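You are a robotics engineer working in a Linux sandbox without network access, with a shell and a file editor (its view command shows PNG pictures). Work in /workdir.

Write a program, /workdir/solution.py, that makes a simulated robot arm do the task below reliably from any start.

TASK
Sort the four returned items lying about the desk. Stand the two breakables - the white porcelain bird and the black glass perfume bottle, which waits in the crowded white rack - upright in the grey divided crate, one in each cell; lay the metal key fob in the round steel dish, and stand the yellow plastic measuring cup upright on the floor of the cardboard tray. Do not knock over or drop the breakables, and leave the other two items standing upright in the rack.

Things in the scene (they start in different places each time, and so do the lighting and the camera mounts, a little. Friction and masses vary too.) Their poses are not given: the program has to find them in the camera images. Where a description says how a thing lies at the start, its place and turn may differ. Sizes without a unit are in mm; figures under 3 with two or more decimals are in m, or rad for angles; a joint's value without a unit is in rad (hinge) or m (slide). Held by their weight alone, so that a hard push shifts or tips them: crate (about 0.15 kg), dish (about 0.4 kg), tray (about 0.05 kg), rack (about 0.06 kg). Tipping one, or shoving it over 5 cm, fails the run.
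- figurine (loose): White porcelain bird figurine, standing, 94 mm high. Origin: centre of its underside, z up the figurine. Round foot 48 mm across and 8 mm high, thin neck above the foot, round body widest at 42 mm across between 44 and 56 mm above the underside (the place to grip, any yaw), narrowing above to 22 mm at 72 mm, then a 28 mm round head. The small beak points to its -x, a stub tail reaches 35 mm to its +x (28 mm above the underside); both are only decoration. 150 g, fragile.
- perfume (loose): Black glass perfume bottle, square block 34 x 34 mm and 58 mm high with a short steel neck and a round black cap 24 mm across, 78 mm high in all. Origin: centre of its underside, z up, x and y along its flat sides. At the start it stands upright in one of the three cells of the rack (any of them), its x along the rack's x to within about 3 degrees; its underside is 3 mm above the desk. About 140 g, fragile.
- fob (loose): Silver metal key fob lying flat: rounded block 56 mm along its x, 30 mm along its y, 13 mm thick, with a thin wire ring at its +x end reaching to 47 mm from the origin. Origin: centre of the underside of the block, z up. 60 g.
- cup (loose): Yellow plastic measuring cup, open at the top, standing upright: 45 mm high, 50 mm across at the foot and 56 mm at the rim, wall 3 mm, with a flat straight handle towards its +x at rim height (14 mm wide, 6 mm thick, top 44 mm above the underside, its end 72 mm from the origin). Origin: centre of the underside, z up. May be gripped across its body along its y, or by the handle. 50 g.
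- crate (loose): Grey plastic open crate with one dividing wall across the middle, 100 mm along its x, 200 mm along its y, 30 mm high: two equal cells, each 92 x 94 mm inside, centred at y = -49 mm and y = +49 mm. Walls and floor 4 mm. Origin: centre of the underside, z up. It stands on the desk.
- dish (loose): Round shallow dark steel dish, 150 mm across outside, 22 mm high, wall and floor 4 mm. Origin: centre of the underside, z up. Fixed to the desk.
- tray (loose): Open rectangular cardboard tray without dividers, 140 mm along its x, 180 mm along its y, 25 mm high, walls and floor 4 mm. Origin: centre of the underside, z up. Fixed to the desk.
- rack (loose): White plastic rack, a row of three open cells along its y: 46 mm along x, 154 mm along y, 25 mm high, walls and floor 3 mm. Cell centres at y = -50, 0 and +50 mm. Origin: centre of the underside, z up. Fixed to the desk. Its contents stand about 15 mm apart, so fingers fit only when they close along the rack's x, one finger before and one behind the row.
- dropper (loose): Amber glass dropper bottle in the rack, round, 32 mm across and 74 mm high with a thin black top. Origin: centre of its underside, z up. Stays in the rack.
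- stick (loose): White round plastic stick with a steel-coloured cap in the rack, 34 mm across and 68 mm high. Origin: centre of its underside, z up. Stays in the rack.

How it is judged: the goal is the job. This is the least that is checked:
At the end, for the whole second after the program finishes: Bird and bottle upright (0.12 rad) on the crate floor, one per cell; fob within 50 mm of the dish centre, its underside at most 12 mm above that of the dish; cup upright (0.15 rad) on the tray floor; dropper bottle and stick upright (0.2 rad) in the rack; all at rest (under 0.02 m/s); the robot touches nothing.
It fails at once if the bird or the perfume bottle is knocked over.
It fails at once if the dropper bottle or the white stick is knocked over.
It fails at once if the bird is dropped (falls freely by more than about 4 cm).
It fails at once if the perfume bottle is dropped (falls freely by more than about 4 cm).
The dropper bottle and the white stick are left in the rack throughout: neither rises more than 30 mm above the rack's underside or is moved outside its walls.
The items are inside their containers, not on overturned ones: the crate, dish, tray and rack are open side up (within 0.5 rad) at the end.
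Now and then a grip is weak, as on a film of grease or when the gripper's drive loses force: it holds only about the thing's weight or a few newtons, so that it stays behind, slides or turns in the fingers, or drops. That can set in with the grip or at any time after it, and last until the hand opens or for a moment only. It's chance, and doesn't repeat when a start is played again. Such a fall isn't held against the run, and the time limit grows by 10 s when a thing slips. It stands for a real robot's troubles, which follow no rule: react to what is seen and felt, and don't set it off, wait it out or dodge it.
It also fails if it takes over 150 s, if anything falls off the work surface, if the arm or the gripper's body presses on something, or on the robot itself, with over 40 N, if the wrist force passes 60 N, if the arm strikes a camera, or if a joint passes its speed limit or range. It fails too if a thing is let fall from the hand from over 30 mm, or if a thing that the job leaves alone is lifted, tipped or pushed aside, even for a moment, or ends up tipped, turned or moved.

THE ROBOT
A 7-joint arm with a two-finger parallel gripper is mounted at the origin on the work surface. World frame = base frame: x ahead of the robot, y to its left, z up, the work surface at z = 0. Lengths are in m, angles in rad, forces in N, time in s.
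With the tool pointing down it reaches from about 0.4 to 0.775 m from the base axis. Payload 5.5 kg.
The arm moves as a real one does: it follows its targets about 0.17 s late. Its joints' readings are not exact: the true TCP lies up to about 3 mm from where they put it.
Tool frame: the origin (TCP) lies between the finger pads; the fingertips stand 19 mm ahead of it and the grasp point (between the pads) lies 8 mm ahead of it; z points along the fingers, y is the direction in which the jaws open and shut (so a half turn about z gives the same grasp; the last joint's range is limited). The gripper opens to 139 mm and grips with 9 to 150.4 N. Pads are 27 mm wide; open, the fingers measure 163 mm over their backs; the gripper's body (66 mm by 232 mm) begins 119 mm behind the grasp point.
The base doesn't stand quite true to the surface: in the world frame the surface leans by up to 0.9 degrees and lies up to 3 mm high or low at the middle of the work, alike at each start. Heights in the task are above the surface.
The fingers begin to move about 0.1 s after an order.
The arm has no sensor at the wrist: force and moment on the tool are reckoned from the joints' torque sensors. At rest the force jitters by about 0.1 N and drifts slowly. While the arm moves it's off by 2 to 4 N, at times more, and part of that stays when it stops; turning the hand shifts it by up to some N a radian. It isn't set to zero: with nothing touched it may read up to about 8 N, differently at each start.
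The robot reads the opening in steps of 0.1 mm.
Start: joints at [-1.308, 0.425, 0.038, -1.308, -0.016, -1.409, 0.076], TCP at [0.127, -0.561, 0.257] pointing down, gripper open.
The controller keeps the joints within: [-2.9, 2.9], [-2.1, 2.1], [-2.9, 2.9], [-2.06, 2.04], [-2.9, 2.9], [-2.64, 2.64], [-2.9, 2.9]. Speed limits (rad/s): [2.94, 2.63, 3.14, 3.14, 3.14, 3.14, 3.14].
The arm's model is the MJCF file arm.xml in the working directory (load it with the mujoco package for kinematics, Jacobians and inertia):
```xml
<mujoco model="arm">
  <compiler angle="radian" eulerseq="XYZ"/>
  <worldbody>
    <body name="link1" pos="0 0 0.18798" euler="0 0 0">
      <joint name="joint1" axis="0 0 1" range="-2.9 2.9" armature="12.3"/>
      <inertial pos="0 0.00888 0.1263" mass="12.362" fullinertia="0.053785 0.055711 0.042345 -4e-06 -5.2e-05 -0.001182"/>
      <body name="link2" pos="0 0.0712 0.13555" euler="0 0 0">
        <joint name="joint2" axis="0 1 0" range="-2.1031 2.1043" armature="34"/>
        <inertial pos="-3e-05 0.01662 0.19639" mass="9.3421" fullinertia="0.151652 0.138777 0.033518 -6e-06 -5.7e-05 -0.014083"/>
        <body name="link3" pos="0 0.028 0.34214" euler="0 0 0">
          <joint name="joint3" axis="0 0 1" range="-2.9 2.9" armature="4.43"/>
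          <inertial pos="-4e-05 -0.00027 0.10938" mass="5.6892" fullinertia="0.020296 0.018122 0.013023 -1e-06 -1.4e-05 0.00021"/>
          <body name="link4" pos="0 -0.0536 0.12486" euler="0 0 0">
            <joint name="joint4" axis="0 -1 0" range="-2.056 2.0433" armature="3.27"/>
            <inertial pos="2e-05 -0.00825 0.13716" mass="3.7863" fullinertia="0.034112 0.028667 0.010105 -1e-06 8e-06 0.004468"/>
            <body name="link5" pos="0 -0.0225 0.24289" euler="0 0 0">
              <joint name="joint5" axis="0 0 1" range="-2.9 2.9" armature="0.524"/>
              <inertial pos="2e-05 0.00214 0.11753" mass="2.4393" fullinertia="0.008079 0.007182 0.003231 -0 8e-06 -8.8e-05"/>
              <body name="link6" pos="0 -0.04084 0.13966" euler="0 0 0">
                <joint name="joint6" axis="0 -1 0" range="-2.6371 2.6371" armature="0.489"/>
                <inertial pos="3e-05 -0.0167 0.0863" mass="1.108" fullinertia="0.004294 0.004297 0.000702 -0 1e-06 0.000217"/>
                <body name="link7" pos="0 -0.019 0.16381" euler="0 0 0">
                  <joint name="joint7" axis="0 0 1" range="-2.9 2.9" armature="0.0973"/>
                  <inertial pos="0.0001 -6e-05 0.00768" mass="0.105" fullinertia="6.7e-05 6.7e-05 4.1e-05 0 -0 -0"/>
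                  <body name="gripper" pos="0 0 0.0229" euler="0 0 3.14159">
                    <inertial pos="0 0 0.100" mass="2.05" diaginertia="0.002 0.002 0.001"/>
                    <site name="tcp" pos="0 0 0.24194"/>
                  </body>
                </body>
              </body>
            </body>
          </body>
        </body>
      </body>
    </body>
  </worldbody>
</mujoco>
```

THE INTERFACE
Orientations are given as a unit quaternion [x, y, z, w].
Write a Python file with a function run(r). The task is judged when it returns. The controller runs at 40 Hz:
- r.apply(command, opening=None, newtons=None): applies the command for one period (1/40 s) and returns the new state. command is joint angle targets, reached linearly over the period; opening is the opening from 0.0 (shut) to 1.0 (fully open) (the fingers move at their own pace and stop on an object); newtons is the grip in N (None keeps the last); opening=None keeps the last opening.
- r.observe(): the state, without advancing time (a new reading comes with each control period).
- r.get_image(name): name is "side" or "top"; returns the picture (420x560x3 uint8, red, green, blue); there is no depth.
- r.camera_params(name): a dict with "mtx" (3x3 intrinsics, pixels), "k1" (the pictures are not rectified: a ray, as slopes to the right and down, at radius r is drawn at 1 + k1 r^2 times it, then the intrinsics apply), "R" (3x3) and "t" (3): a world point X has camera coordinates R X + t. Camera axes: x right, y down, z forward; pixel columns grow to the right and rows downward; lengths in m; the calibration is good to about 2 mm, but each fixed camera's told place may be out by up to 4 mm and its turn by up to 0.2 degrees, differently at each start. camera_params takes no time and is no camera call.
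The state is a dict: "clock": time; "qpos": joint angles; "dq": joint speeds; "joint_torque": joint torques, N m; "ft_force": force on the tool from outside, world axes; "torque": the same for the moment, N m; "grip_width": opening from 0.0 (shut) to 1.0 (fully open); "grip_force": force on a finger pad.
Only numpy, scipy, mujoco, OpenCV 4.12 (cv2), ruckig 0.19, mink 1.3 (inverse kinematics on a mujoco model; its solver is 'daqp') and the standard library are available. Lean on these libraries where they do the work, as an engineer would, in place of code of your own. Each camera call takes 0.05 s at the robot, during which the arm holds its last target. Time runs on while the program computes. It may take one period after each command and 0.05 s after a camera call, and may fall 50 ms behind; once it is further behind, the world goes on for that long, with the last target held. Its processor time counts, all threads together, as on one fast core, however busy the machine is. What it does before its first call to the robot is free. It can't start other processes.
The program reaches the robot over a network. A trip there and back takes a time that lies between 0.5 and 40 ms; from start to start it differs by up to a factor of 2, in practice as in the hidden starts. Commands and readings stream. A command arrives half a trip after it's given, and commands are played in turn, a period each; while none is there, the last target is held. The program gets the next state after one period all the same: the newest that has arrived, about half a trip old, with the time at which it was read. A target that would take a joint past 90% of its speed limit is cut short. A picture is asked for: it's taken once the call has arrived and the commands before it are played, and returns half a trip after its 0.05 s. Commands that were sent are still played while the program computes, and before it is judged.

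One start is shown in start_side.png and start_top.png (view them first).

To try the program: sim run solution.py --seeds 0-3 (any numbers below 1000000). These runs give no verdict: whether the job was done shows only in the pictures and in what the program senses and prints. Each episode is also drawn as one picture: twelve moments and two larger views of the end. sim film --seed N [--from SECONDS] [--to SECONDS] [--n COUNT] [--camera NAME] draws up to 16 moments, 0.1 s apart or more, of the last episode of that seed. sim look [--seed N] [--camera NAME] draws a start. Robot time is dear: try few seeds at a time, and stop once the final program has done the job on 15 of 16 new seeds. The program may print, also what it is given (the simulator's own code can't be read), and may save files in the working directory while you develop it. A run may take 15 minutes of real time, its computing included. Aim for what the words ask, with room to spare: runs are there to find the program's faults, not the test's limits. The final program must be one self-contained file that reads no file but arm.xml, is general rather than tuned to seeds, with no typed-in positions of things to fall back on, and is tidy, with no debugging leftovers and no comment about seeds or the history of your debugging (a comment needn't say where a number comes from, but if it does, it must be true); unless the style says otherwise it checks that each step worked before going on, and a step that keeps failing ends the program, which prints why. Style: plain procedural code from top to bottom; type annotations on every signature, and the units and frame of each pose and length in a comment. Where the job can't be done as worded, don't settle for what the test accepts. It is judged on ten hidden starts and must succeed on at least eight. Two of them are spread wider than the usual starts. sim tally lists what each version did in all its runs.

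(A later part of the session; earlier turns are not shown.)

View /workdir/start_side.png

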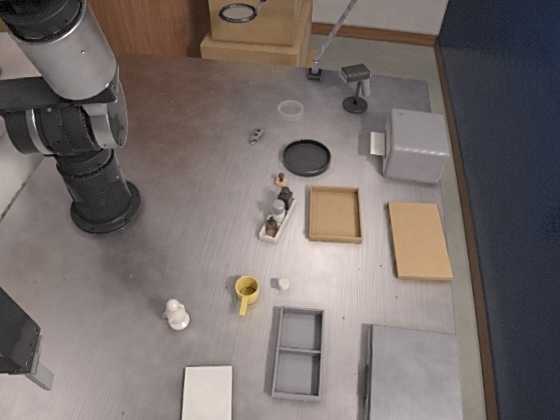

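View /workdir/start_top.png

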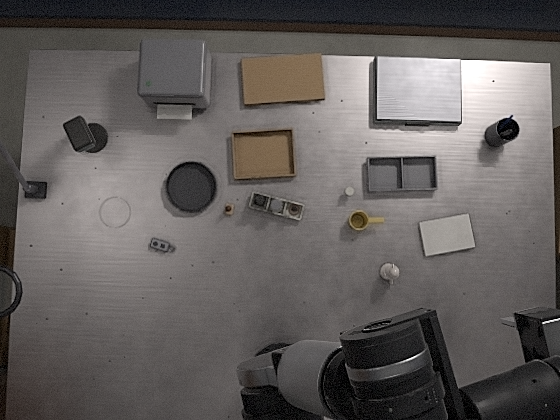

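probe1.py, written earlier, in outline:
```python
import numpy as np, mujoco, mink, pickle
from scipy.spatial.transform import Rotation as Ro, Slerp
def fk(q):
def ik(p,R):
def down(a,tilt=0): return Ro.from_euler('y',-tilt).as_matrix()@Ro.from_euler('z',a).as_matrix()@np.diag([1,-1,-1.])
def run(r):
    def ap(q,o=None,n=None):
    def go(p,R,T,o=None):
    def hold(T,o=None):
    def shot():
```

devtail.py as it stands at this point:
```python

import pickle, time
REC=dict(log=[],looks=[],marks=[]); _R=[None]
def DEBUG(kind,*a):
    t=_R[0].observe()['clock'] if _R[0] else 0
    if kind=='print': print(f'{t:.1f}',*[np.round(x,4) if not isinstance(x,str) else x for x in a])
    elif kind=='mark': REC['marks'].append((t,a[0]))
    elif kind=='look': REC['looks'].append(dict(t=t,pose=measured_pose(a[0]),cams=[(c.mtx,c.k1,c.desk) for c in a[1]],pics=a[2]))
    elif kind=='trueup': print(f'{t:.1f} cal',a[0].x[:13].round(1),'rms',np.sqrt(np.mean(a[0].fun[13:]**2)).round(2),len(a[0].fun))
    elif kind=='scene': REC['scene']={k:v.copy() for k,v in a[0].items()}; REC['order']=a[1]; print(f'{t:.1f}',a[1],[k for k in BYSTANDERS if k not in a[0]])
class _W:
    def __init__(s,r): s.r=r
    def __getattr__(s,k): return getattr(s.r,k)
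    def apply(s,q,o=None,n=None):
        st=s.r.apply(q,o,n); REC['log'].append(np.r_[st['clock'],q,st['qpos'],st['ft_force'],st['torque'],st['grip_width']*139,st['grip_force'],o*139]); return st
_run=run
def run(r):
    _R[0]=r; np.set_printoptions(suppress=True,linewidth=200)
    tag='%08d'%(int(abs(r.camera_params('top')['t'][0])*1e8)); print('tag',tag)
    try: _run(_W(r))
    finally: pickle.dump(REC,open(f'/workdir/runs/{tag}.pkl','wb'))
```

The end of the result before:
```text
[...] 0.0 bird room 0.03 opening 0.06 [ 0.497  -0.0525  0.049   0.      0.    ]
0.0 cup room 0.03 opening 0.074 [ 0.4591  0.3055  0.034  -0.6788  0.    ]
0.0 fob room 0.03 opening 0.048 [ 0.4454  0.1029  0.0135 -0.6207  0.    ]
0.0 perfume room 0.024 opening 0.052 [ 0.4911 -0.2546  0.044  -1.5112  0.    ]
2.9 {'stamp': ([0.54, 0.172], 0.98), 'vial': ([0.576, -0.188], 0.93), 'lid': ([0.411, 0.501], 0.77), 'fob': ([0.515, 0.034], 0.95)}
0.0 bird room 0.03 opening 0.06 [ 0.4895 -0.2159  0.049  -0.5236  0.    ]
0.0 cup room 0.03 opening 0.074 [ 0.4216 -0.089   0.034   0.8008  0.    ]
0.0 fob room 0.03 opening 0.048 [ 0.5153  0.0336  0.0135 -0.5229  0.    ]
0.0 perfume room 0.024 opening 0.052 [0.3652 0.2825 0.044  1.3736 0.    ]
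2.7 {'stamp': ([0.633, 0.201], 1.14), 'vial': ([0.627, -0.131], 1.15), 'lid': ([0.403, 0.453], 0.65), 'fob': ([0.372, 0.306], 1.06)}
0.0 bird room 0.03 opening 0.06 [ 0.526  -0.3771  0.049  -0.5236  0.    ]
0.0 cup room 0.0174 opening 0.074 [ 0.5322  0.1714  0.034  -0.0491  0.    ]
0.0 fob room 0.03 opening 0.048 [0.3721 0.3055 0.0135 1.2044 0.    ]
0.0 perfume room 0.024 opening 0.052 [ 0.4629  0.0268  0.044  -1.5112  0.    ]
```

```bash
cd /workdir; time sim run dev.py --seeds 0-2
```

```text
seed 0: ran (96.74 s, 2.22 s of it while the program computed)
  peaks (forces smoothed over 0.04 s; joint_speed as a share of its limit): {'wrist_N': 16.18, 'joint_speed': 0.47}
  printed:
    tag 01138383
    10.2 cal [ 1.  -0.4 -0.  -0.3 -0.6 -0.1  0.2 -0.2 -0.9  0.5  0.3 -1.  -0.1] rms 0.82 45
    10.3 ('perfume', 'stick', 'dropper') []
    10.3 bird room 0.03 opening 0.06 [0.4699 0.2264 0.049  0.7854 0.    ]
    14.2 bird width 0.0415 18.0001
    22.6 landed 0.1585 -0.8365
    26.9 bird seen 0.6957 [-0.4  2.4  0. ]
    the bird is in the crate
    26.9 cup room 0.0281 opening 0.074 [ 0.5476 -0.0795  0.034  -1.2528  0.    ]
    32.0 cup width 0.0558 17.8996
    39.2 landed 0.0732 -0.9865
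    44.1 cup seen 1.5989 [-0.6   -2.6    5.225]
    the cup is in the tray
    44.1 fob room 0.03 opening 0.048 [ 0.395  -0.1606  0.0135 -1.2539  0.    ]
    51.0 fob width 0.0301 3.9653
    the fob slipped
    56.6 fob seen 1.2036 [-1.      0.6     1.8587]
    56.7 fob room 0.03 opening 0.048 [ 0.394  -0.16    0.0135 -1.2213  0.    ]
    63.6 fob width 0.0299 17.9035
    73.1 landed 0.1536 -0.9865
    78.6 fob seen 1.1864 [-0.4  1.6  0. ]
    the fob is in the dish
    78.6 perfume room 0.024 opening 0.052 [ 0.4598 -0.0359  0.044  -1.3931  0.    ]
    83.7 perfume width 0.034 17.9957
    91.2 landed 0.4589 -0.6865
    95.4 perfume seen 0.8058 [-3.   2.4  0. ]
    the perfume is in the crate
seed 1: ran (82.09 s, 1.88 s of it while the program computed)
  peaks (forces smoothed over 0.04 s; joint_speed as a share of its limit): {'wrist_N': 15.16, 'joint_speed': 0.57}
  printed:
    tag 03199001
    9.9 cal [-0.2 -1.6 -0.7 -1.   0.6 -0.3 -0.5  0.1 -0.5  0.8  0.5 -0.6  0. ] rms 1.57 45
    10.0 ('dropper', 'perfume', 'stick') []
    10.0 bird room 0.03 opening 0.06 [0.509  0.3695 0.049  0.5236 0.    ]
    14.0 bird width 0.0414 17.9999
    20.3 landed -0.035 -1.1365
    25.4 bird seen 0.769 [-0.6  1.   0. ]
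    the bird is in the crate
    25.4 cup room 0.0281 opening 0.074 [ 0.449  -0.0609  0.034  -0.9693  0.    ]
    30.5 cup width 0.0541 17.8532
    36.9 landed 0.2239 -0.8365
    41.6 cup seen 1.68 [-1.     -0.8    -1.6625]
    the cup is in the tray
    41.6 fob room 0.028 opening 0.048 [0.5245 0.1662 0.0135 0.8601 0.    ]
    49.0 fob width 0.0299 17.9999
    57.4 landed 0.1324 -0.9865
    61.8 fob seen 1.1836 [-0.6     1.4     0.7435]
    the fob is in the dish
    61.9 perfume room 0.024 opening 0.052 [ 0.4421 -0.2017  0.044  -1.7668  0.    ]
    66.6 perfume width 0.034 17.9958
    75.8 landed 0.2361 -0.8365
    80.8 perfume seen 0.8668 [-0.6     0.     -2.0118]
    the perfume is in the crate
seed 2: ran (81.99 s, 1.83 s of it while the program computed)
  peaks (forces smoothed over 0.04 s; joint_speed as a share of its limit): {'wrist_N': 21.31, 'joint_speed': 0.47}
  printed:
    tag 00131355
    9.8 cal [ 1.  -0.2 -0.3 -0.1 -1.  -0.8  0.1  0.6 -1.8  1.5 -0.1 -0.8  0. ] rms 1.36 45
    9.9 ('dropper', 'stick', 'perfume') []
    9.9 bird room 0.03 opening 0.06 [ 0.5366 -0.1685  0.049  -0.2618  0.    ]
    14.6 bird width 0.0415 18.0002
    20.2 landed 2.0906 0.9635
    24.9 bird seen 0.4452 [0. 3. 0.]
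    the bird is in the crate
    24.9 cup room 0.0295 opening 0.074 [0.4877 0.0785 0.034  0.9668 0.    ]
    30.4 cup width 0.0558 17.8861
    38.5 landed 0.4141 -0.5365
    42.9 cup seen 1.6178 [-2.     -0.6     3.0875]
    the cup is in the tray
    42.9 fob room 0.03 opening 0.048 [0.3636 0.3371 0.0135 1.8936 0.    ]
    50.6 fob width 0.0299 17.9786
    57.9 landed -0.1879 -1.2865
    63.1 fob seen 1.1315 [-1.      0.4     1.1152]
    the fob is in the dish
    63.1 perfume room 0.024 opening 0.052 [ 0.431  -0.0958  0.044  -1.3522  0.    ]
    68.0 perfume width 0.034 17.9633
    75.9 landed 0.3101 -0.6865
    80.7 perfume seen 0.9233 [-0.6     1.     -3.0176]
    the perfume is in the crate
seed 0 drawn, picture: /workdir/pics/film_18_0.png
seed 1 drawn, picture: /workdir/pics/film_18_1.png
seed 2 drawn, picture: /workdir/pics/film_18_2.png
3 run

real	2m11.648s
user	0m0.034s
sys	0m0.012s
```

```bash
cd /workdir; cat > pl.py <<'E'
import pickle,sys,numpy as np,cv2
from probe1 import fk
def plot(tag,t0=0,t1=999):
    R=pickle.load(open(f'runs/{tag}.pkl','rb')); L=np.array(R['log']); L=L[(L[:,0]>=t0)&(L[:,0]<=t1)]
    t=L[:,0]; z=np.array([fk(q)[0][2] for q in L[:,8:15]])*1000
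    ch=[('z',[z],(0,200)),('width',[L[:,21],L[:,23]],(0,80)),('grip',[L[:,22]],(0,25)),('F',[L[:,15],L[:,16],L[:,17]],(-15,15))]
    W=1900;H=130;im=np.full((H*4,W,3),255,np.uint8);X=lambda a:((a-t[0])/(t[-1]-t[0])*(W-1))
    for i,(n,ys,(a,b)) in enumerate(ch):
        for y,c in zip(ys,[(0,0,200),(0,150,0),(200,0,0)]): cv2.polylines(im,[np.c_[X(t),H*(i+1)-(y.clip(a,b)-a)/(b-a)*H].astype(np.int32)],False,c,1)
        cv2.line(im,(0,H*i),(W,H*i),(0,0,0)); cv2.putText(im,f'{n} {a}..{b}',(2,H*i+14),0,.5,(0,0,0))
    for k,(tm,n) in enumerate(R['marks']):
        x=int(X(tm)); cv2.line(im,(x,0),(x,H*4),(190,190,190)); cv2.putText(im,f'{n} {tm:.1f}',(x,12+12*(k%4)),0,.4,(0,0,0))
    return im
if __name__=='__main__':
    cv2.imwrite('pics/pl.png',np.vstack([plot(a.split(':')[0],*map(float,a.split(':')[1:])) for a in sys.argv[1:]]))
E
python pl.py 01138383 01138383:48:54 00131355:12:34
```

View /workdir/pics/pl.png

View /workdir/pics/film_18_0.png

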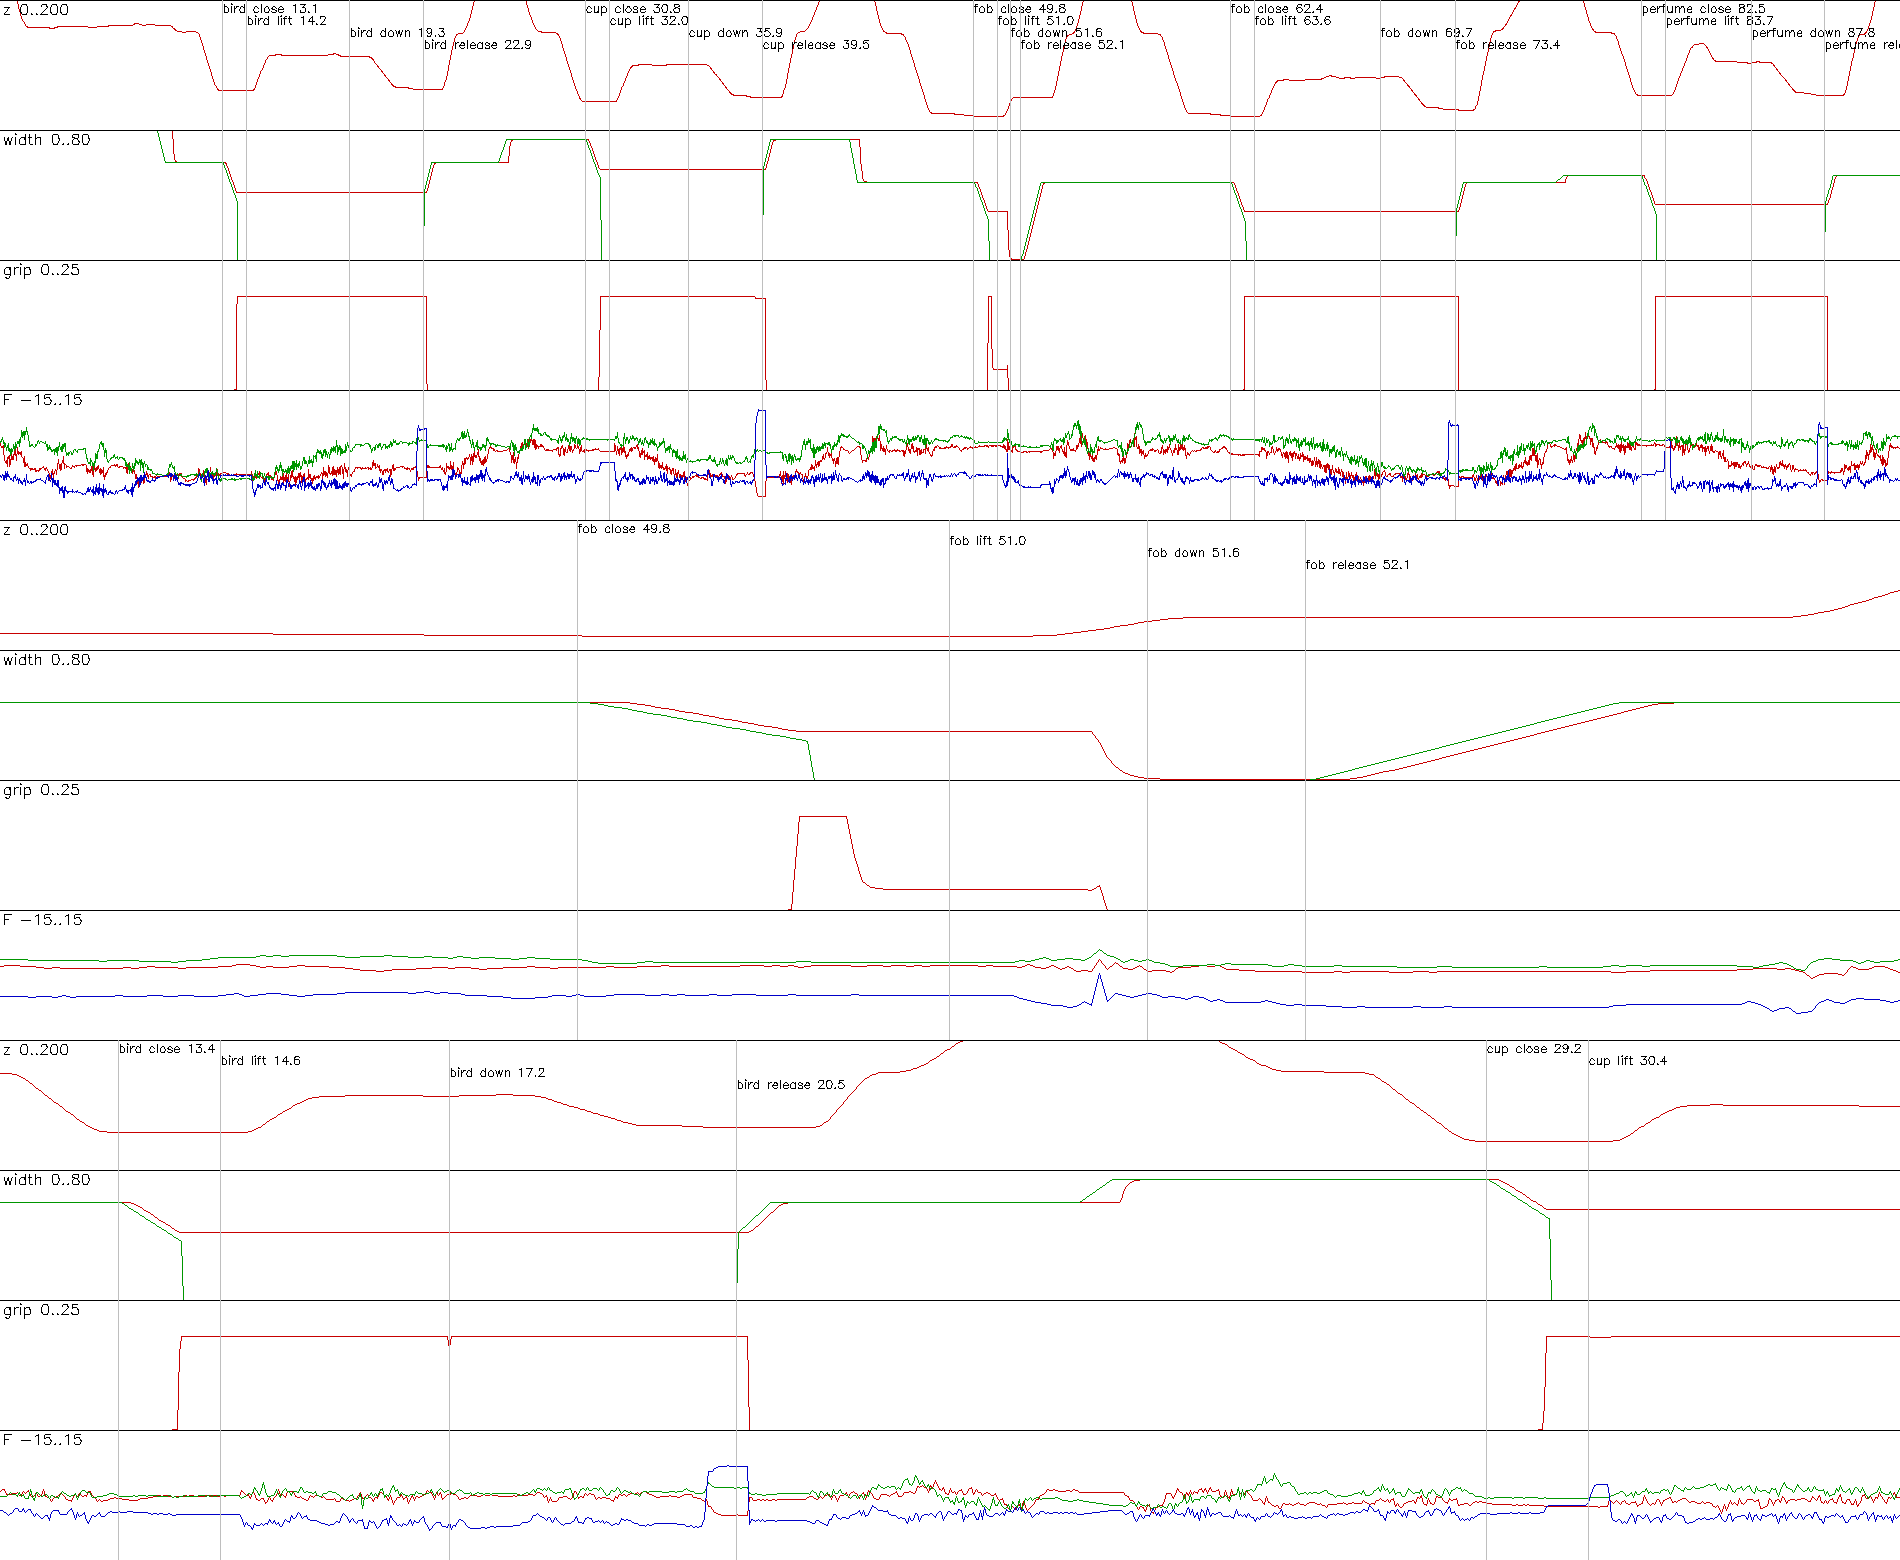

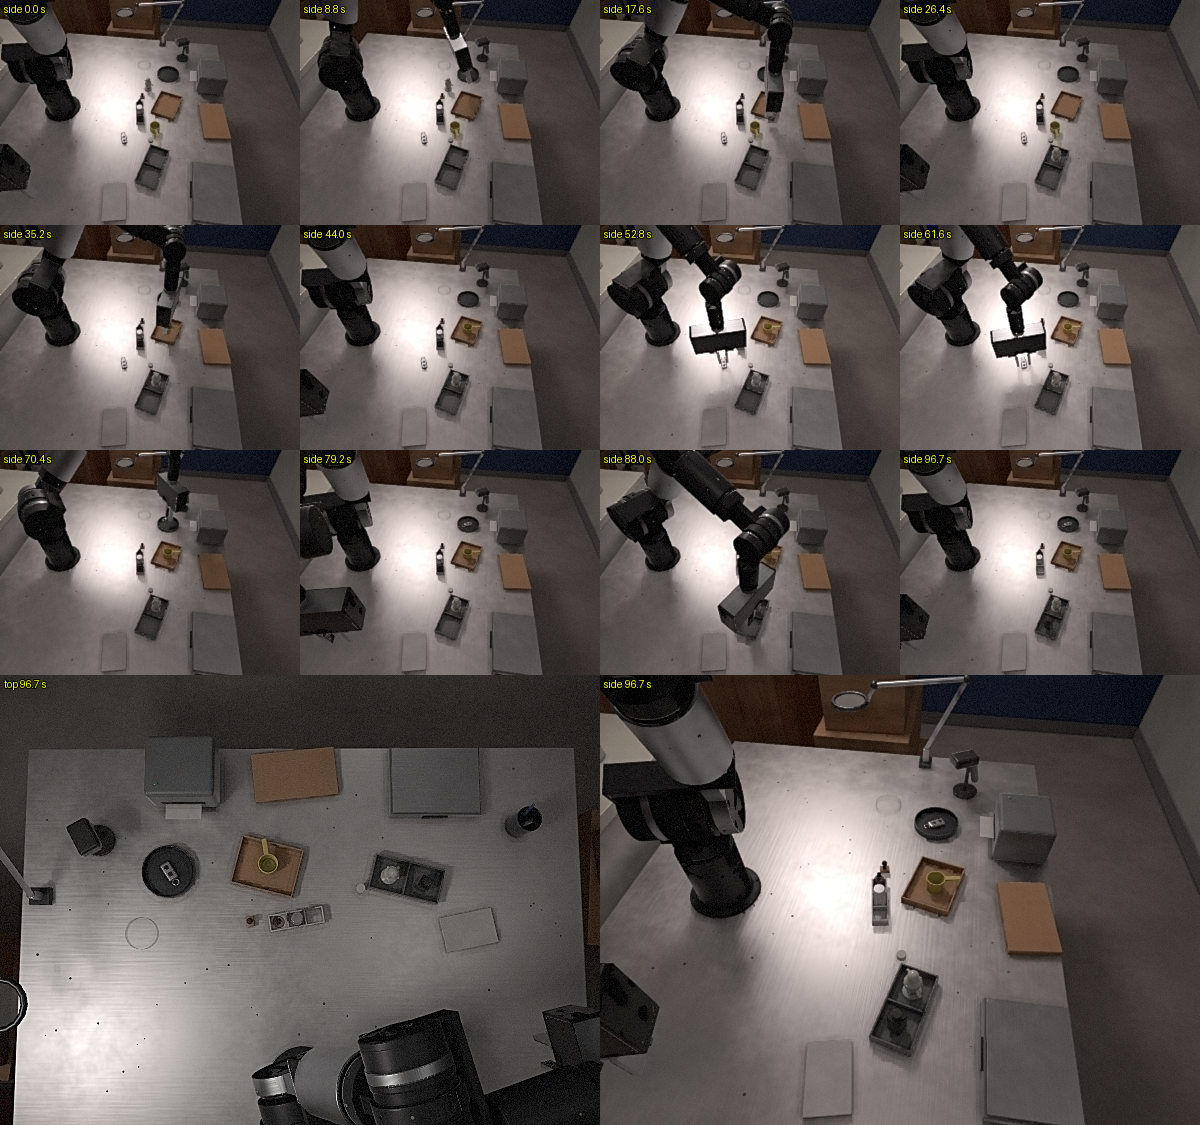

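```bash
cd /workdir; cat > t6.py <<'E'
import dev,sys,glob,os
from dev import *
cv2.setNumThreads(1); np.set_printoptions(suppress=True,linewidth=200)
def load(f):
    R=pickle.load(open(f,'rb')); 
    V=[[make_view(Camera(*c),p) for c,p in zip(l['cams'],l['pics'])] for l in R['looks']]
    return R,V
def tile(pics,cam,shape,pose,n,size=320,ctr=None):
    c=project(cam,transform(pose,ctr if ctr is not None else [0,0,shape.height/2])).round().astype(int); s=size/n
    im=np.pad(np.mean(pics,0)[...,::-1],((199,199),(199,199),(0,0)),mode='edge')[c[1]-n//2+199:c[1]+n//2+199,c[0]-n//2+199:c[0]+n//2+199]
    im=cv2.resize(((im-im.min())/(im.max()-im.min()))**.7*255,(size,size),interpolation=cv2.INTER_CUBIC).clip(0,255).astype(np.uint8)
    P,_,w=outline(shape,pose,cam)
    for u in project(cam,transform(pose,P[w>0])): cv2.circle(im,tuple(((u-c+n//2+.5)*s).astype(int)),1,(0,0,255),-1)
    return im
if __name__=='__main__':
  rows=[]
  for f in sorted(glob.glob('runs/*.pkl'),key=os.path.getmtime)[-int(sys.argv[1]):]:
    R,V=load(f); sc=R['scene']; order=R['order']
    def D(k,*a):
        if k=='trueup': print(f,a[0].x[:13].round(1)); print(a[0].fun[13:].reshape(-1,4).round(1).tolist())
    dev.DEBUG=D
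    marks = [(filled_rack(order), sc["rack"])] + [(SHAPES[name], sc[name]) for name in ("fob", "cup", "dish")]
    cams=true_up(V[0],[(R['looks'][i]['pose'],V[i]) for i in range(1,5)],marks)
    W=[View(c,v.edges,v.cues) for c,v in zip(cams,V[0])]
    for n in ('bird','cup','fob'): print(n,[((refine(SHAPES[n],[w],sc[n])[1]-sc[n])*[1000,1000,57]).round(1).tolist() for w in W])
    for n,y in zip(order,RACK_CELLS):
        print(n,[((refine(filled_rack(order,n),w,sc['rack'],steps=(.001,.0004))[1]-sc['rack'])*[1000,1000,57]).round(1).tolist() for w in (W[:1],W[1:],W)])
    row=[]
    for i in (0,1):
        P=R['looks'][0]['pics'][i]
        row+=[tile(P,cams[i],SHAPES['perfume'],pose_of(sc['perfume'],.003),44),tile(P,cams[i],SHAPES['bird'],pose_of(sc['bird']),44)]
    row+=[tile(R['looks'][0]['pics'][1],cams[1],SHAPES[n],pose_of(sc[n]),44) for n in ('vial','stamp')]
    rows.append(np.hstack(row))
  cv2.imwrite('pics/z.png',np.vstack(rows))
E
python t6.py 3
```

View /workdir/pics/z.png

```text
runs/03199001.pkl [-0.3 -1.6 -0.6 -0.9  0.5 -0.3 -0.5  0.2 -0.7  0.8  0.5 -0.7  0.1]
[[0.4, 2.4, 0.5, -0.5], [-0.8, -0.2, -1.0, 0.5], [-0.4, 0.0, 0.3, 1.2], [7.5, -2.9, -0.3, -1.6], [0.4, 0.4, 0.3, -0.3], [-0.2, 0.6, 0.6, 0.3], [-0.6, -0.0, -0.1, 0.6], [0.6, -0.7, -0.5, -0.5]]
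bird [[-4.0, -2.4, 0.0], [-1.0, 2.6, 0.0]]
cup [[0.0, -0.6, -1.2], [0.0, 0.2, 0.7]]
fob [[0.4, -0.6, 0.7], [-0.6, 0.0, 0.0]]
dropper [[-2.8, 1.6, -1.8], [-1.2, -1.4, -0.8], [-1.4, 0.4, -0.5]]
perfume [[-2.8, 1.0, 0.5], [1.4, 0.0, 0.5], [1.0, 0.4, -0.8]]
stick [[2.0, 1.0, 0.8], [-0.8, -1.0, 0.5], [-2.0, 0.0, 1.8]]
runs/00131355.pkl [ 1.  -0.2 -0.3 -0.1 -1.  -0.8  0.   0.6 -1.8  1.5 -0.1 -0.9 -0.1]
[[0.7, 1.7, 0.8, -0.6], [-0.8, -0.3, -2.8, 0.6], [-0.6, 0.6, -0.1, 1.0], [5.9, -1.9, 0.7, -0.4], [0.3, -0.3, -0.2, -0.4], [0.2, 0.1, 0.1, -0.3], [-1.1, 0.4, 0.3, 1.8], [0.4, -0.4, -0.4, -0.7]]
bird [[3.0, -0.8, 0.0], [-0.4, 0.0, 0.0]]
cup [[1.0, -0.6, 0.5], [-0.4, 2.6, -0.5]]
fob [[0.4, 0.4, 0.7], [0.0, -0.4, -1.9]]
dropper [[1.0, 0.0, -1.3], [1.8, -2.8, -1.8], [1.0, -0.4, -1.3]]
stick [[0.0, 2.4, 1.8], [2.0, 1.0, 0.5], [1.0, 1.6, 1.3]]
perfume [[-1.0, -0.4, 0.0], [1.0, -2.0, 1.8], [-0.6, -0.6, 0.5]]
runs/01138383.pkl [ 1.  -0.4 -0.  -0.3 -0.5 -0.2  0.2 -0.2 -0.9  0.5  0.3 -1.  -0.1]
[[0.7, 1.7, 0.7, -2.4], [-0.8, -0.8, -2.2, 1.8], [-0.0, -0.1, 0.6, 0.8], [0.5, -0.2, -0.4, -0.4], [0.1, 0.2, 0.2, -0.1], [-0.3, -0.0, -0.0, 0.3], [0.4, 0.1, 0.2, -0.4], [-0.0, 0.3, 0.3, 0.0]]
bird [[-5.4, 1.0, 0.0], [0.6, 0.6, 0.0]]
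cup [[0.4, 0.2, 0.5], [0.0, -0.6, 0.0]]
fob [[0.0, -0.4, 0.0], [-0.4, 0.4, 0.7]]
perfume [[-2.4, -0.6, 0.5], [1.0, -2.8, -1.8], [0.6, -2.8, -1.3]]
stick [[-2.4, -1.4, 1.3], [-2.0, -1.0, 1.3], [-2.0, -1.4, 1.8]]
dropper [[0.4, -1.0, 0.5], [1.8, -2.8, 1.8], [0.6, -1.0, 0.8]]
```

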